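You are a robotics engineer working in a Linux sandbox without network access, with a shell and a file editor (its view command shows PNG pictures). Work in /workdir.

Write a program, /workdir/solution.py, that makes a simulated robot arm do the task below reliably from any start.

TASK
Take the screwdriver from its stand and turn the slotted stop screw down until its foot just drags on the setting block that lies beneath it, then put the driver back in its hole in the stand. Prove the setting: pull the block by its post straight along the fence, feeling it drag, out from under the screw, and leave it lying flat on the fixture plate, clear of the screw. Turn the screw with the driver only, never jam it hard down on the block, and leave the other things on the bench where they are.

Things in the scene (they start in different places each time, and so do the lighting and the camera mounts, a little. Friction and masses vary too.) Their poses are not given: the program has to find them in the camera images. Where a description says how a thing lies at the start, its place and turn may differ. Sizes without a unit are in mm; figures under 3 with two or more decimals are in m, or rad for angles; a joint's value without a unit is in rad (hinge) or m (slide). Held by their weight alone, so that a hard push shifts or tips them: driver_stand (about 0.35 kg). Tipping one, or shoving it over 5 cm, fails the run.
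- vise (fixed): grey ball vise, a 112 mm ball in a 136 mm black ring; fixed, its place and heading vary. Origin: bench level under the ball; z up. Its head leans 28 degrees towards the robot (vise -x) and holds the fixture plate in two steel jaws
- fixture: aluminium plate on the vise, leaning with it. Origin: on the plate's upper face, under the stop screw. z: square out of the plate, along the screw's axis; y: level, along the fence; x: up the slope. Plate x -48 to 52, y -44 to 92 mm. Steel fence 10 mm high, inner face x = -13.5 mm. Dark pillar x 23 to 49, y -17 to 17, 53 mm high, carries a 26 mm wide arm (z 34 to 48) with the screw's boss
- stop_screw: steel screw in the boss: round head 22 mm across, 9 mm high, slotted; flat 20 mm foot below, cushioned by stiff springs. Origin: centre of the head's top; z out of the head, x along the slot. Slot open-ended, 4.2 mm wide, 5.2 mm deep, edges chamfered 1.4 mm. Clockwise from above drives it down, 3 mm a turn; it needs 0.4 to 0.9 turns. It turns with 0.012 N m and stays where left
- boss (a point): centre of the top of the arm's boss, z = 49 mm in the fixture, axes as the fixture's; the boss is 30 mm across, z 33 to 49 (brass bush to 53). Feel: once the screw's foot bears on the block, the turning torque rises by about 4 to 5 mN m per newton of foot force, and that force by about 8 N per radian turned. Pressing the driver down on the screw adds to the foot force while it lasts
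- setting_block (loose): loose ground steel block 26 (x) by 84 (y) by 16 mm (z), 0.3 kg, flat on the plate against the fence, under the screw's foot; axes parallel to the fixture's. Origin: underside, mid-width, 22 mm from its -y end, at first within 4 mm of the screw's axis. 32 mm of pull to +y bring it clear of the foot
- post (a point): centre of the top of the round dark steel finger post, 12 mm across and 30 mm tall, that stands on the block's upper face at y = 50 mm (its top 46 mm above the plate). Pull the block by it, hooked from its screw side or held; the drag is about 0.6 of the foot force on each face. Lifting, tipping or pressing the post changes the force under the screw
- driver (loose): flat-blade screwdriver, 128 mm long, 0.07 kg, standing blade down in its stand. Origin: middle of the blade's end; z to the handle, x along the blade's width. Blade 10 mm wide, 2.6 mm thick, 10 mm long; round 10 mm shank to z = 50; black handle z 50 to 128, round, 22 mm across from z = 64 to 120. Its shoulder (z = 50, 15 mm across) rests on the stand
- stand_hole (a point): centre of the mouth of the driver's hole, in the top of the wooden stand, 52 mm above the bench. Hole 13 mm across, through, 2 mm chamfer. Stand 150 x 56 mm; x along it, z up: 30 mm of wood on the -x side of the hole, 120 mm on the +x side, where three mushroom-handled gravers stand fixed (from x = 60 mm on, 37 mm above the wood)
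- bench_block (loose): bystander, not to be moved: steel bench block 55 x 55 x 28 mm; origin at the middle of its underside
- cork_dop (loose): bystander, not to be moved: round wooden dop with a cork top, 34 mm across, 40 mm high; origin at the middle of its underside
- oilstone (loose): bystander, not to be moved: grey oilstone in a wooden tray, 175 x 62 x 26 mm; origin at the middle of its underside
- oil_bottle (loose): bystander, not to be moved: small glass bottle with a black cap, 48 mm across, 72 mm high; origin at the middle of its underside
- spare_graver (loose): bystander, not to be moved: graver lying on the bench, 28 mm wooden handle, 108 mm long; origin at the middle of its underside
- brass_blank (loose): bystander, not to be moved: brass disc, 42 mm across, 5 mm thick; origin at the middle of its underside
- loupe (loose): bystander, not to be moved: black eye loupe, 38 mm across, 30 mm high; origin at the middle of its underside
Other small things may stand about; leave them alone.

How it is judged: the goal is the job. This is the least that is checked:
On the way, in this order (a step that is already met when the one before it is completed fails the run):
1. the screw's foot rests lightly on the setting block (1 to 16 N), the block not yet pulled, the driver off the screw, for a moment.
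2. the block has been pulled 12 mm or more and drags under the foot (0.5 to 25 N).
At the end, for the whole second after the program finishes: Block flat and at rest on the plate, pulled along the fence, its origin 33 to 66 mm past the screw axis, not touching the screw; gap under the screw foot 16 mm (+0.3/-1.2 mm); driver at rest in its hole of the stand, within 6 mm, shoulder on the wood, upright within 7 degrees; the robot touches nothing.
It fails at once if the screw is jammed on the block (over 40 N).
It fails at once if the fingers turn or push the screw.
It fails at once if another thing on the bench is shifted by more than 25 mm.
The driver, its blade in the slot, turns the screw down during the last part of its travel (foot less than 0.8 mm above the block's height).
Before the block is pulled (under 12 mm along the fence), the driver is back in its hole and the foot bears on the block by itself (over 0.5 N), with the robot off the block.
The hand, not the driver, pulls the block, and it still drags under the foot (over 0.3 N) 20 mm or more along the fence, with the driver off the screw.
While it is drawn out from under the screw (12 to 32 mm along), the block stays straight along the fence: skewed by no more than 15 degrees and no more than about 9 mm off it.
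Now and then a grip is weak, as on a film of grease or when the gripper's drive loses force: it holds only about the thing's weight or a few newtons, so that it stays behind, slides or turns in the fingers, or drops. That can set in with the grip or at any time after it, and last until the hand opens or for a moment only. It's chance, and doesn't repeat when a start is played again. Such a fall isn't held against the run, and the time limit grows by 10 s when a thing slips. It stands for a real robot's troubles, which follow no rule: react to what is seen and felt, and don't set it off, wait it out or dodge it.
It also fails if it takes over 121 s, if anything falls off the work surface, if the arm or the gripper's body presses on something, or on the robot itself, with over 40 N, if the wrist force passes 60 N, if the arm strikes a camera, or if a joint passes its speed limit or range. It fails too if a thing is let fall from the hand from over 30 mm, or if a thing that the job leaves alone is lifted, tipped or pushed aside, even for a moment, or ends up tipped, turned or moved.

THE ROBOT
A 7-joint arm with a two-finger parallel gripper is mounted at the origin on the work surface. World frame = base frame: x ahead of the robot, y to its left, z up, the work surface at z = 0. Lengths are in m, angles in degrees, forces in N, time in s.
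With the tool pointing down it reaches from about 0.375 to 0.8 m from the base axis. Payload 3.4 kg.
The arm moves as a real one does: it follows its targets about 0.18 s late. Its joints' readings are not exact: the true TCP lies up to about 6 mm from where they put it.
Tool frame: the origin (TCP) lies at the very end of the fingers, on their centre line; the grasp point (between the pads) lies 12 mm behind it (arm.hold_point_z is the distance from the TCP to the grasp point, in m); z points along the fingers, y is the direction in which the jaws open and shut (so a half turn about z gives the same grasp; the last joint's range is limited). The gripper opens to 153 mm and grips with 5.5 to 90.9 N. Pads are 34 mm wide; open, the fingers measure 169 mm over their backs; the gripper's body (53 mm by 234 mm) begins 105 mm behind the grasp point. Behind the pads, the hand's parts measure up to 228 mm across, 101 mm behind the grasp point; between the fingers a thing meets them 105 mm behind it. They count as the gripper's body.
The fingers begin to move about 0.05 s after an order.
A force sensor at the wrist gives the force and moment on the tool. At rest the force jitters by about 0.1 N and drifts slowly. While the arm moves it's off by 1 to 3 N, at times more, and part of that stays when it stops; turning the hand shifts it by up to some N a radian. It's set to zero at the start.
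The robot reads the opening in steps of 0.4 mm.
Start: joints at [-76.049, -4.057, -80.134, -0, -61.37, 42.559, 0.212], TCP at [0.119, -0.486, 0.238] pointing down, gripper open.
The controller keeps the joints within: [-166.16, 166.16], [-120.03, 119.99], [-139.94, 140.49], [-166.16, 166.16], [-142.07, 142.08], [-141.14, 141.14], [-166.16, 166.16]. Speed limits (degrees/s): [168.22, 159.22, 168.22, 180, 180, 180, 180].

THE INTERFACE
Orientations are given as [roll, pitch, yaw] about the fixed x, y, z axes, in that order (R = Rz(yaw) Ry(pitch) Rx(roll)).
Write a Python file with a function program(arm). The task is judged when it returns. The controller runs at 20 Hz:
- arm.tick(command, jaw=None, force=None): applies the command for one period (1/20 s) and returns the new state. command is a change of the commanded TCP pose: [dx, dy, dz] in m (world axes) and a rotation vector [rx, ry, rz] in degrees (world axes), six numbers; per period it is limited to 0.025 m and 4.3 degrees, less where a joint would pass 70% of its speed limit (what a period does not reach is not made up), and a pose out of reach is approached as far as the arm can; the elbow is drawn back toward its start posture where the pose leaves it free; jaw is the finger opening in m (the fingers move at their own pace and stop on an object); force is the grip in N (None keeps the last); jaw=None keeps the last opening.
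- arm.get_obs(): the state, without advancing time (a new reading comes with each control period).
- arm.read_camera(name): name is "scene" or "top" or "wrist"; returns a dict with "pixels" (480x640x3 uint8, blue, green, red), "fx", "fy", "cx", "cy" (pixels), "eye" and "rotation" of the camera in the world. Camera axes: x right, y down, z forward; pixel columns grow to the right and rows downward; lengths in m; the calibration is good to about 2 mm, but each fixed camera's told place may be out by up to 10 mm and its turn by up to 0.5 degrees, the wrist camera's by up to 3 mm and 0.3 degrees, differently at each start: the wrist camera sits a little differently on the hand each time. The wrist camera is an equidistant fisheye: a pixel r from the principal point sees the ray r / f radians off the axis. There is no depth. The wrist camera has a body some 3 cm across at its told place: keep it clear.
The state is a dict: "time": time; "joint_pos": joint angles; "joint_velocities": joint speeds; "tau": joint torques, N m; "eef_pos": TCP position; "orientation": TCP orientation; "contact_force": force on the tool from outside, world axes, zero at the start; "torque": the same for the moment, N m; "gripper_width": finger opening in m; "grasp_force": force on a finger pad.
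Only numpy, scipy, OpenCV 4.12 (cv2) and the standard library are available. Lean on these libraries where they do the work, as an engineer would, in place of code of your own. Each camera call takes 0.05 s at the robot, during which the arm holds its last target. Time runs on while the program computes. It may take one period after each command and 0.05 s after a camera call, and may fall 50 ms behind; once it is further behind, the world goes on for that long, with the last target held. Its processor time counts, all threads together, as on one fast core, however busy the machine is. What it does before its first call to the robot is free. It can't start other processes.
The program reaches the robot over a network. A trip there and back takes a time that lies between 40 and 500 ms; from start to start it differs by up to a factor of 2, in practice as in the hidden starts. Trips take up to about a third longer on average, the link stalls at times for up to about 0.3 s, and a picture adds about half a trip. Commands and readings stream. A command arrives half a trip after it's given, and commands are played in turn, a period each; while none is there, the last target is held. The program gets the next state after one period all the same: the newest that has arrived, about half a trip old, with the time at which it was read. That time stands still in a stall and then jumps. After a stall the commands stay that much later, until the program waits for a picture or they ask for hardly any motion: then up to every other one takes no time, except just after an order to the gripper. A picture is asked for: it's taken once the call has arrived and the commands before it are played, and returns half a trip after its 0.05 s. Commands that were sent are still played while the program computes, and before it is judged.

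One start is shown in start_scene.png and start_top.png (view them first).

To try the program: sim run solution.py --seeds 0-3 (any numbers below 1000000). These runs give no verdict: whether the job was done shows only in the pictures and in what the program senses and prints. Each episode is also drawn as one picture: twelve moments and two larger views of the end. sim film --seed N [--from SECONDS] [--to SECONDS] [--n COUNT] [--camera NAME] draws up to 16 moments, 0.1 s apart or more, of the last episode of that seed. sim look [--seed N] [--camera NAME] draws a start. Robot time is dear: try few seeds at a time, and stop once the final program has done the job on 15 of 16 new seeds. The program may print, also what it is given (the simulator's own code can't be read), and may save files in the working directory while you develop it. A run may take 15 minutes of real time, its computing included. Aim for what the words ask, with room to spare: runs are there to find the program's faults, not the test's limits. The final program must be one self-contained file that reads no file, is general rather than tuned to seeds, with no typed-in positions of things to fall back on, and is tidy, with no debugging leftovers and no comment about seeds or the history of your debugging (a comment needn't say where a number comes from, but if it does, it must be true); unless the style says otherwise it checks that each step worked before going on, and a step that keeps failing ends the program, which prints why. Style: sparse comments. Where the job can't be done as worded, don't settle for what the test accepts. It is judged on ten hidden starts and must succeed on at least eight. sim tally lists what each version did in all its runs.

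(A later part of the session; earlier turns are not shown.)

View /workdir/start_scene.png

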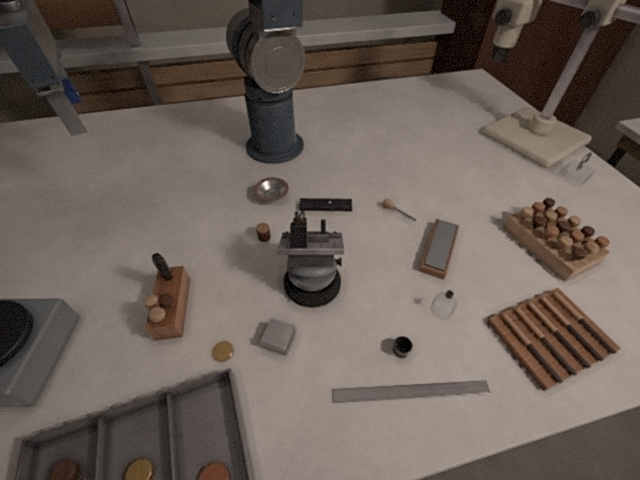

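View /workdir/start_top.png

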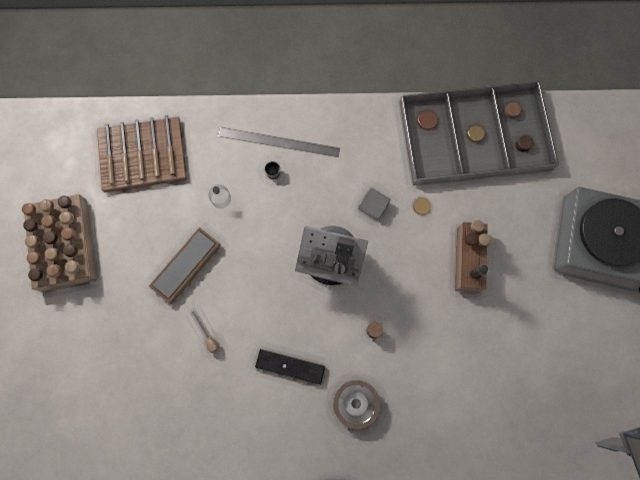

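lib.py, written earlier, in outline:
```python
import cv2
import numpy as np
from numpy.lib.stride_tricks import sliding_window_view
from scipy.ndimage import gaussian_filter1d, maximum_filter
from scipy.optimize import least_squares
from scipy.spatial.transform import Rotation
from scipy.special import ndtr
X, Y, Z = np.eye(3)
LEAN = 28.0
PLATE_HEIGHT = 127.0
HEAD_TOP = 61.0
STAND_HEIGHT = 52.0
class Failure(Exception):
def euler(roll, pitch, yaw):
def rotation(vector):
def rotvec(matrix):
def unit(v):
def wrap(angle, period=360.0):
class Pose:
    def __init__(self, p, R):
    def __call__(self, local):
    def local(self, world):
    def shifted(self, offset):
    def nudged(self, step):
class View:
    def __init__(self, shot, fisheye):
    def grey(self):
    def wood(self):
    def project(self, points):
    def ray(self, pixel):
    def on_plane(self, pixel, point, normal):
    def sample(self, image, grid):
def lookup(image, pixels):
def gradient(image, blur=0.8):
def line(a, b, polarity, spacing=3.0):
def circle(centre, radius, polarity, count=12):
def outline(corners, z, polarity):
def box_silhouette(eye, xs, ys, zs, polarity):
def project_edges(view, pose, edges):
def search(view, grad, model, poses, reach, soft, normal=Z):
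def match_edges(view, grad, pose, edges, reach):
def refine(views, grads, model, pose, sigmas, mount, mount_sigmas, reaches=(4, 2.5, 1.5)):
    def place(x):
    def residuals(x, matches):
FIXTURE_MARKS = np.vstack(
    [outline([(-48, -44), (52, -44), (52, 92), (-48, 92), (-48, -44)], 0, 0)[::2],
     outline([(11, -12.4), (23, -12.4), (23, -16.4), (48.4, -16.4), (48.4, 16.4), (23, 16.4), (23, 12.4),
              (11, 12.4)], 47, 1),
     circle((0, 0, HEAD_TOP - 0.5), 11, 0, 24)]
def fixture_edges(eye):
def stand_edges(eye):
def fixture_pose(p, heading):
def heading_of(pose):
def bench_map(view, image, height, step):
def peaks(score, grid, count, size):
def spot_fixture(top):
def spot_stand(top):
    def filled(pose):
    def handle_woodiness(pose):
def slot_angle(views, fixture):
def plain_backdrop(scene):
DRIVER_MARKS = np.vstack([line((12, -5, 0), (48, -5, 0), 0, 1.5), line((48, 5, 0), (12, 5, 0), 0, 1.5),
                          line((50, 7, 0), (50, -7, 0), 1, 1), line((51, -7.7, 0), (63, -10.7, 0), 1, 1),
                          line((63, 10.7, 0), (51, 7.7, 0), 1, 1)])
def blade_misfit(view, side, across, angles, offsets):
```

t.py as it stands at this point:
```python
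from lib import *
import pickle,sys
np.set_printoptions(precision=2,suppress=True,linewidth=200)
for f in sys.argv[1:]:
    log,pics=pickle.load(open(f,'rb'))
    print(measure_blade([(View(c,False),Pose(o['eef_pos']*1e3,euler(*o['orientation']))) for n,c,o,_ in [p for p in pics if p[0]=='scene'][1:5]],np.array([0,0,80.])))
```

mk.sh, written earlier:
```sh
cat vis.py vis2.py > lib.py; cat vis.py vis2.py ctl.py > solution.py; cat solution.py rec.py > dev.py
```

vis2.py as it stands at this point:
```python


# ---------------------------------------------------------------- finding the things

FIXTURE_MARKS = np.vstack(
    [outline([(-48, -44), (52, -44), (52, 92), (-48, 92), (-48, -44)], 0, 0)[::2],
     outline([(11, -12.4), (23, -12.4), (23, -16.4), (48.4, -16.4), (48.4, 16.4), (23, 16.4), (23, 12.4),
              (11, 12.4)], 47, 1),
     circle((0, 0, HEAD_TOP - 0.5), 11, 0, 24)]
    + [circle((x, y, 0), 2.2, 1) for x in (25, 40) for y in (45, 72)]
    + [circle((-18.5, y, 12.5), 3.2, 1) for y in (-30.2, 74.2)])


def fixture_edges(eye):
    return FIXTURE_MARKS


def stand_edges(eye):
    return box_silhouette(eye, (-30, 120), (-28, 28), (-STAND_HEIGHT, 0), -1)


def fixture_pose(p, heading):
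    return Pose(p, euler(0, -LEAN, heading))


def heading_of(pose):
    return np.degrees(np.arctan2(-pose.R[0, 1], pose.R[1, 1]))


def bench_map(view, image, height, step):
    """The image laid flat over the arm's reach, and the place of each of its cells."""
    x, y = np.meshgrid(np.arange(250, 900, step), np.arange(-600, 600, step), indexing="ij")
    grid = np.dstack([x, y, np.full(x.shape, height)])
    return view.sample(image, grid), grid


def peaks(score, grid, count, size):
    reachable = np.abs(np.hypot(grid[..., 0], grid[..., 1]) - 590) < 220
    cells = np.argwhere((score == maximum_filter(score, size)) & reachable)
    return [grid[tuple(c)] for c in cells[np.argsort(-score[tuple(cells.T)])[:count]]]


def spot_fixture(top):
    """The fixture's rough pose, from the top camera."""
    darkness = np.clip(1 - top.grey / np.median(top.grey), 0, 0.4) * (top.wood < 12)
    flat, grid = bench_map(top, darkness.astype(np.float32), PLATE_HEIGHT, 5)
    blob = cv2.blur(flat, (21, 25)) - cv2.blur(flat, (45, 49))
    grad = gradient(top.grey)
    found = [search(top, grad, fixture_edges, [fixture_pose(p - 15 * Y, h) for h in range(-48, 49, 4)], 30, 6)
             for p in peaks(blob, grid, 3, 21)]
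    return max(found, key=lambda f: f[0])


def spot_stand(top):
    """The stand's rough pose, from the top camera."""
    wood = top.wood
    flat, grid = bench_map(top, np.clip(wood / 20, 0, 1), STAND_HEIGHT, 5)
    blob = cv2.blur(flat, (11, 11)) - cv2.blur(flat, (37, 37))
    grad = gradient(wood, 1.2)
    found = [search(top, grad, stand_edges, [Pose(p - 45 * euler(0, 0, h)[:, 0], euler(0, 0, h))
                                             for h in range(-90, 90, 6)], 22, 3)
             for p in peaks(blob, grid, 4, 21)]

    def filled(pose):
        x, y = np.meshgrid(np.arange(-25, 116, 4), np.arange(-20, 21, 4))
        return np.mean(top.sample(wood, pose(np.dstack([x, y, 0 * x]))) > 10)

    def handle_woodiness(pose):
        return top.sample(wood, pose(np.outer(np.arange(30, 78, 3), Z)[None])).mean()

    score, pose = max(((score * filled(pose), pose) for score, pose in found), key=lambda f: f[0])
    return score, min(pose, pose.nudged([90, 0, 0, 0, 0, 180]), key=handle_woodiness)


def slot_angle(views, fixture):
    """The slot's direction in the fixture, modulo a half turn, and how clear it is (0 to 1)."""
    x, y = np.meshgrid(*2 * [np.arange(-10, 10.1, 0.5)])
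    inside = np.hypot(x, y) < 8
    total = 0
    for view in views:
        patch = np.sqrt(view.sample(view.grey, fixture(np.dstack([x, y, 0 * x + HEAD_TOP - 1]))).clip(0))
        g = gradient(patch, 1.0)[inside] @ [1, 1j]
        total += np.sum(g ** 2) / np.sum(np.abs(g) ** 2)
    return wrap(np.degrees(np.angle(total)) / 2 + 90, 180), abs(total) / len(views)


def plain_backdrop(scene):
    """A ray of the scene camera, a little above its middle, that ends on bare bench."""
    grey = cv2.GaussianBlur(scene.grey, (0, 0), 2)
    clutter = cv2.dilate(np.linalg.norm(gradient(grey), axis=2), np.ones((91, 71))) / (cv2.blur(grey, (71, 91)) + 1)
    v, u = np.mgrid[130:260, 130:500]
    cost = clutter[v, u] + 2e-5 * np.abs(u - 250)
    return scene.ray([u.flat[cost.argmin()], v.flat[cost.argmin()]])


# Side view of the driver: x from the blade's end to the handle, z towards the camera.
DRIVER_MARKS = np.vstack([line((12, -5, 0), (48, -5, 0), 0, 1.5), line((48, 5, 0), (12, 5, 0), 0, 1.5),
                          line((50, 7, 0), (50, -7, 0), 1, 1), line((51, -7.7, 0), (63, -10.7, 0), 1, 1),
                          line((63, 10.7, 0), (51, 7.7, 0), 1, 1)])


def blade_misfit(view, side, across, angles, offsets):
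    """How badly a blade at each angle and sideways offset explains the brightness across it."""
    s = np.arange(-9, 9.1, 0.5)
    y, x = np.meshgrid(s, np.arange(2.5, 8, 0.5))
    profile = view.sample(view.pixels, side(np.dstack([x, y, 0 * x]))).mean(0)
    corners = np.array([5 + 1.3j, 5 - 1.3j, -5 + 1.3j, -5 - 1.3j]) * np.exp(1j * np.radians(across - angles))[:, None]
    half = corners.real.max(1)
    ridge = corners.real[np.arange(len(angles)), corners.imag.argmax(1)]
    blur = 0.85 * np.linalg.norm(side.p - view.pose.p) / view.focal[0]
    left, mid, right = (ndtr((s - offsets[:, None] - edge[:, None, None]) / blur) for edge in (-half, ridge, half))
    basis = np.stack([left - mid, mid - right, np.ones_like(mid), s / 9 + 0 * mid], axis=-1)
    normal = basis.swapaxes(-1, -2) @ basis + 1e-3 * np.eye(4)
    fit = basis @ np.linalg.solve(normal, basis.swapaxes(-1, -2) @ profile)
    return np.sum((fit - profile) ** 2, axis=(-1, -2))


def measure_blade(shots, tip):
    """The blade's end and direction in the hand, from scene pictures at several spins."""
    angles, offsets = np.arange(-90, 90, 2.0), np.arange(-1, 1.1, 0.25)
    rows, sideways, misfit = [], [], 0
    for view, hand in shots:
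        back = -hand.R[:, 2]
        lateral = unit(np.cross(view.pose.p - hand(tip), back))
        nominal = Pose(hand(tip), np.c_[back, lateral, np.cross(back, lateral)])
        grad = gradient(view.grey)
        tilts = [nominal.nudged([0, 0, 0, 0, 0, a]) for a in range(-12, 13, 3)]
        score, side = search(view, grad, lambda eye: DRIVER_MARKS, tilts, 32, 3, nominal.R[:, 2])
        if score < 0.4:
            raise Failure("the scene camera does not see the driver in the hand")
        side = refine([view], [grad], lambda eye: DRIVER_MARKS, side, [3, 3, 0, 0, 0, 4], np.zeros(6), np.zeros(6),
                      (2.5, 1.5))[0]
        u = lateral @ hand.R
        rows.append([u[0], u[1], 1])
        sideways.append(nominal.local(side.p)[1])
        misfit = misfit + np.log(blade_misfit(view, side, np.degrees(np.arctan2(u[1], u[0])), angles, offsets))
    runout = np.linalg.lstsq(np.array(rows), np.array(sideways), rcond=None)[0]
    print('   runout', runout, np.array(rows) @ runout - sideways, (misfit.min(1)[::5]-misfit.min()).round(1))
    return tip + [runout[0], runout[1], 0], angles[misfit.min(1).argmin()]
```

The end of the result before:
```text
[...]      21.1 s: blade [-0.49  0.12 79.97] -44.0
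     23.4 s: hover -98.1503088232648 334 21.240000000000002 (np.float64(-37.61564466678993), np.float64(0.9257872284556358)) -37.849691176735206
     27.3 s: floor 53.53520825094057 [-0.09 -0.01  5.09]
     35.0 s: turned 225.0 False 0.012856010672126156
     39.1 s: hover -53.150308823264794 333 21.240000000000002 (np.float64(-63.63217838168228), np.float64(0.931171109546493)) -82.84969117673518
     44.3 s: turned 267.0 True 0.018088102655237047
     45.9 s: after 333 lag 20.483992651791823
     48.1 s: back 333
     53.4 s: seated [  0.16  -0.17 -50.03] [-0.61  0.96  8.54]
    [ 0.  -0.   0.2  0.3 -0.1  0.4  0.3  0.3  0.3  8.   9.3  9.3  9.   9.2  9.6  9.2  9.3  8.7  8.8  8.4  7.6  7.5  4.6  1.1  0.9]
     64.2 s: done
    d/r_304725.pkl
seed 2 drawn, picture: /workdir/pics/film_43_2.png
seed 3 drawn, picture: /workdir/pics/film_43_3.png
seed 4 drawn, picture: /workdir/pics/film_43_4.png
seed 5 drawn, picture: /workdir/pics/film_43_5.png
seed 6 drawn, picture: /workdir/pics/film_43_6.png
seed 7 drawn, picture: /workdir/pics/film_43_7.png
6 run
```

```bash
cd /workdir; cat > t2.py <<'E'
from lib import *
import pickle,sys
out=[]
for f in sys.argv[1:]:
    log,pics=pickle.load(open(f,'rb'));row=[]
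    for n,c,o,_ in [p for p in pics if p[0]=='scene'][1:5]:
        v=View(c,False);u,w=v.project(Pose(o['eef_pos']*1e3,euler(*o['orientation']))([0,0,58])).astype(int)
        row.append(cv2.resize(cv2.convertScaleAbs(c['pixels'][w-45:w+50,u-28:u+28],alpha=1.6),None,fx=5,fy=5,interpolation=2))
    for i in (6,7):row.append(cv2.resize(cv2.convertScaleAbs(pics[i][1]['pixels'][220:372,285:365],alpha=1.4),(250,475),interpolation=2))
    out.append(np.hstack(row))
cv2.imwrite('m.png',np.vstack(out))
E
python3 t2.py d/r_310004.pkl d/r_320482.pkl d/r_345587.pkl d/r_321409.pkl; python3 -c "
import pickle,numpy as np
log,pics=pickle.load(open('d/r_320482.pkl','rb'))
for o,c,k in log[pics[6][3]-16:pics[7][3]+4]: print(round(o['time'],2),round(o['gripper_width']*1e3,1),round(o['grasp_force'],1),o['contact_force'].round(1),round(o['eef_pos'][2]*1e3,1),k)"
```

View /workdir/m.png

```text
12.05 36.0 0.0 [-0.7 -1.3  0.2] 84.0 {}
12.09 36.0 0.0 [-0.7 -1.3  0.1] 84.0 {'jaw': 0.0, 'force': 50}
12.15 36.0 0.0 [-0.8 -1.4  0.3] 84.0 {}
12.2 36.0 0.0 [-0.7 -1.4  0.1] 84.0 {}
12.25 36.0 0.0 [-0.7 -1.4  0.1] 84.0 {}
12.3 32.4 0.0 [-0.9 -1.3  0. ] 84.0 {}
12.35 23.8 0.0 [-0.9 -1.4  0.1] 84.0 {}
12.4 21.2 50.0 [-0.5 -1.   2.7] 83.9 {}
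12.44 21.2 50.0 [-0.5 -1.   2.1] 83.9 {}
12.5 21.2 50.0 [-0.4 -1.2  1.5] 84.0 {}
12.55 21.2 50.0 [-0.4 -1.3  2.2] 83.9 {}
12.6 21.6 11.8 [-0.6 -1.4  1.1] 83.9 {}
12.65 22.0 2.6 [-0.7 -1.8  0.4] 83.8 {}
12.7 22.0 2.0 [-0.8 -1.7  0.2] 83.7 {}
12.75 22.0 1.9 [-0.8 -1.6  0.2] 83.6 {}
12.8 22.0 1.9 [-0.7 -1.7  0.3] 83.6 {}
13.14 22.0 1.9 [-0.7 -1.7  0. ] 83.6 {}
13.19 22.0 1.9 [-0.9 -1.6 -0. ] 83.6 {}
13.24 22.0 1.9 [-0.9 -1.6 -0. ] 83.6 {}
13.29 22.0 1.9 [-0.9 -1.7 -0. ] 83.7 {}
13.34 22.0 1.9 [-0.7 -1.7  0. ] 83.7 {}
13.39 22.0 1.9 [-0.9 -1.8 -0.7] 83.9 {}
13.43 22.0 1.9 [-0.6 -1.8 -1.1] 84.9 {}
13.49 22.0 1.9 [-1.  -1.7 -1.2] 88.3 {}
13.54 22.0 1.9 [-1.4 -1.6 -0.7] 93.4 {}
13.59 21.2 50.0 [-1.3 -1.  -1. ] 100.1 {}
13.64 21.2 50.0 [-1.1 -1.  -1.1] 107.7 {}
13.69 21.2 50.0 [-1.3 -1.5 -1.5] 115.6 {}
13.74 21.2 50.0 [-0.8 -2.1 -0.6] 123.2 {}
13.79 21.2 50.0 [-1.7 -1.4 -0.6] 130.4 {}
13.84 21.2 50.0 [-1.6 -1.5  0.1] 136.9 {}
14.18 21.2 50.0 [-1.  -1.1 -0.9] 147.1 {}
14.22 21.2 50.0 [-0.8 -1.3 -0.6] 147.1 {}
14.28 21.2 50.0 [-0.7 -1.5 -0.8] 147.1 {}
14.32 21.2 50.0 [-0.7 -1.5 -0.9] 147.1 {}
```

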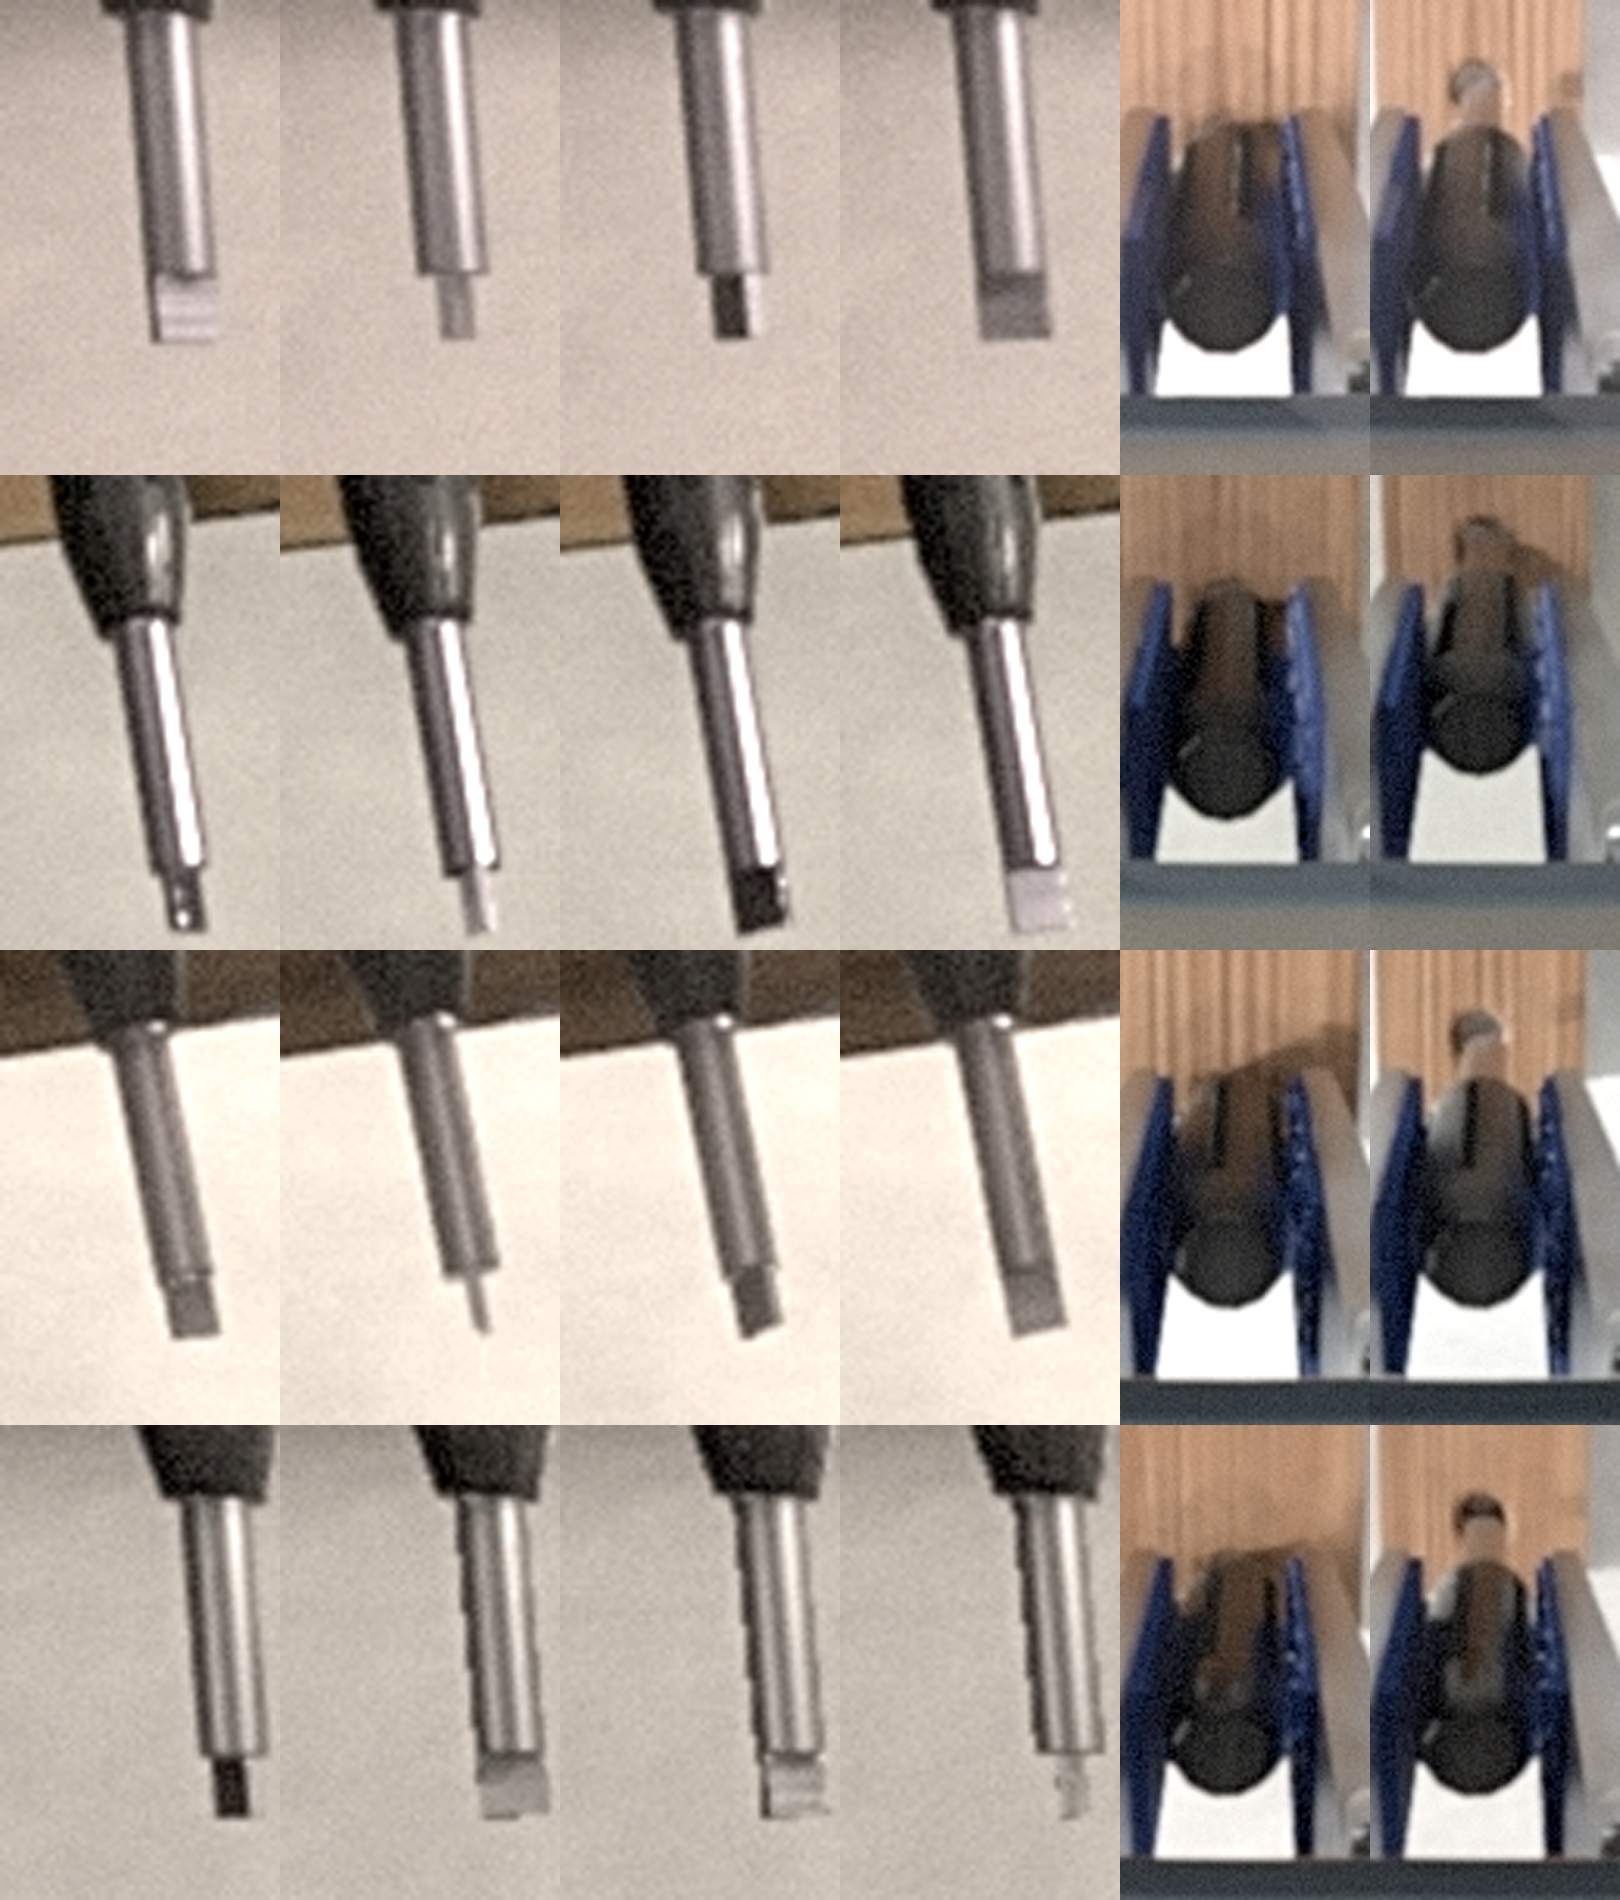

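```bash
cd /workdir; python3 - <<'E'
s=open('vis2.py').read()
a=s.index("def measure_blade")
s=s[:a]+'''def shank_profiles(view, side, s):
    """Brightness across the shank, around 20 and 38 mm from the blade's end."""
    y, x = np.meshgrid(s, np.arange(12, 47))
    patch = np.sqrt(view.sample(view.grey, side(np.dstack([x, y, 0 * x]))).clip(0))
    return np.array([patch[:17].mean(0), patch[18:].mean(0)])


def align_shank(view, side, reference):
    """Correct a side view's pose so that its shank looks like the reference's."""
    profiles = shank_profiles(view, side, np.arange(-200, 201) * 0.05)
    windows = sliding_window_view(profiles, reference.shape[1], axis=1)
    near, far = np.var(windows - reference[:, None], axis=2).argmin(1) * 0.05 - 3
    slope = (far - near) / 18
    return side.nudged([0, near - 20 * slope, 0, 0, 0, np.degrees(slope)])


def measure_blade(shots, tip):
    """The blade's end and direction in the hand, from scene pictures at several spins."""
    angles, offsets = np.arange(-90, 90, 2.0), np.arange(-2.5, 2.6, 0.2)
    rows, sideways, misfit, reference = [], [], 0, None
    for view, hand in shots:
        back = -hand.R[:, 2]
        lateral = unit(np.cross(view.pose.p - hand(tip), back))
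        nominal = Pose(hand(tip), np.c_[back, lateral, np.cross(back, lateral)])
        tilts = [nominal.nudged([0, 0, 0, 0, 0, a]) for a in np.arange(-9, 9.1, 1.5)]
        score, side = search(view, gradient(view.grey), lambda eye: DRIVER_MARKS, tilts, 32, 3, nominal.R[:, 2])
        if score < 0.5:
            raise Failure("the scene camera does not see the driver in the hand")
        if reference is None:
            reference = shank_profiles(view, side, np.arange(-140, 141) * 0.05)
        for _ in range(2):
            side = align_shank(view, side, reference)
        u = lateral @ hand.R
        rows.append([u[0], u[1], 1])
        sideways.append(nominal.local(side.p)[1])
        m = np.log(blade_misfit(view, side, np.degrees(np.arctan2(u[1], u[0])), angles, offsets))
        DBG.append((view, side, m, np.degrees(np.arctan2(u[1], u[0]))))
        misfit = misfit + m
    runout = np.linalg.lstsq(np.array(rows), np.array(sideways), rcond=None)[0]
    print('   runout', runout, np.array(rows) @ runout - sideways, offsets[misfit.min(0).argmin()].round(1), (misfit.min(1)[::5]-misfit.min()).round(1))
    return tip + [runout[0], runout[1], 0], angles[misfit.min(1).argmin()]
DBG=[]
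'''
open('vis2.py','w').write(s)
E
sh mk.sh; cat > t.py <<'E'
from lib import *
import pickle,sys
np.set_printoptions(precision=2,suppress=True,linewidth=200)
out=[]
for f in sys.argv[1:]:
    log,pics=pickle.load(open(f,'rb'));DBG.clear()
    r=measure_blade([(View(c,False),Pose(o['eef_pos']*1e3,euler(*o['orientation']))) for n,c,o,_ in [p for p in pics if p[0]=='scene'][1:5]],np.array([0,0,80.]));print(f,r,[round(wrap(d[3]-90-r[1],180)) for d in DBG])
    row=[]
    for v,side,m,a in DBG:
        y,x=np.meshgrid(np.arange(-10,10,.1),np.arange(18,-4,-.1));I=cv2.convertScaleAbs(v.sample(v.pixels,side(np.dstack([x,y,0*x]))),alpha=1.6)
        for k in (50,100,150):I[::4,k]=(0,0,255)
        I[[80,180],::4]=(0,0,255)
        row+=[I,cv2.applyColorMap(cv2.resize(((m-m.min())*60).clip(0,255).astype(np.uint8),(100,220),interpolation=0),2)]
    out.append(np.hstack(row))
cv2.imwrite('m.png',np.vstack(out))
E
python3 t.py d/r_{329977,306635,321409,335024,310004,320482,345587,304725}.pkl
```

View /workdir/m.png

```text
   runout [-0.68 -0.05  1.44] [-0.04  0.09 -0.09  0.04] -0.5 [ 0.2  1.9  4.2  8.3 11.1 12.7 13.6 13.6 12.9 11.6  9.2  5.8  7.9  4.8  5.3  5.3  6.1  4. ]
d/r_329977.pkl (array([-0.68, -0.05, 80.  ]), np.float64(-88.0)) [62, -58, 2, 62]
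   runout [ 0.82  0.38 -2.36] [-0.04  0.07 -0.07  0.04] 1.1 [5.  5.2 6.4 6.3 5.6 4.5 2.5 1.1 0.2 0.5 1.5 2.9 3.8 4.2 4.3 5.1 3.9 4.1]
d/r_306635.pkl (array([ 0.82,  0.38, 80.  ]), np.float64(-8.0)) [-57, 2, 62, -58]
   runout [ -0.03   0.03 -11.92] [ 0.01 -0.02  0.02 -0.01] 0.7 [2.7 0.3 0.6 3.1 4.2 5.8 5.5 7.1 7.8 8.7 8.9 9.  8.7 7.7 6.4 5.7 5.3 3.3]
d/r_321409.pkl (array([-0.03,  0.03, 80.  ]), np.float64(-74.0)) [30, 75, -60, -15]
   runout [-0.3  -0.01 -9.97] [-0.02  0.05 -0.05  0.02] 0.7 [ 7.   7.9  6.4  6.8  7.1  7.1  5.6  3.1  0.1  1.7  3.4  6.1  7.6  8.3  9.7 10.   9.7  8.6]
d/r_335024.pkl (array([-0.3 , -0.01, 80.  ]), np.float64(-8.0)) [-35, 9, 54, -81]
   runout [ 0.75  0.04 -4.62] [-0.01  0.03 -0.03  0.01] 0.7 [ 9.9 10.2 10.1  9.6  8.5  6.7  6.4  6.4  4.7  3.9  2.7  0.   3.4  4.4  6.3  6.7  8.3  9.1]
d/r_310004.pkl (array([ 0.75,  0.04, 80.  ]), np.float64(20.0)) [-62, -17, 28, 73]
   runout [-2.23 -0.06 -1.02] [-0.05  0.11 -0.11  0.05] -0.9 [8.9 8.8 8.5 7.  6.1 6.1 5.1 6.1 5.9 6.2 4.9 2.4 0.3 2.2 1.2 4.3 6.2 7.1]
d/r_320482.pkl (array([-2.23, -0.06, 80.  ]), np.float64(28.0)) [-28, 17, 62, -73]
   runout [-0.99  0.29 -4.25] [-0.06  0.14 -0.14  0.06] 0.1 [5.9 7.3 7.  6.2 7.5 7.5 8.  9.  8.8 7.3 6.6 6.2 3.5 0.8 0.5 1.7 3.9 5.1]
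d/r_345587.pkl (array([-0.99,  0.29, 80.  ]), np.float64(54.0)) [-53, -8, 37, 82]
   runout [-0.53  0.06 -7.31] [-0.01  0.02 -0.02  0.01] -1.3 [ 9.   7.6  6.6  5.5  1.9  1.9  3.4  5.7  7.   8.1  9.8 10.3  9.7  8.1  9.6  7.9  8.7  9.1]
d/r_304725.pkl (array([-0.53,  0.06, 80.  ]), np.float64(-44.0)) [4, 49, -86, -41]
```

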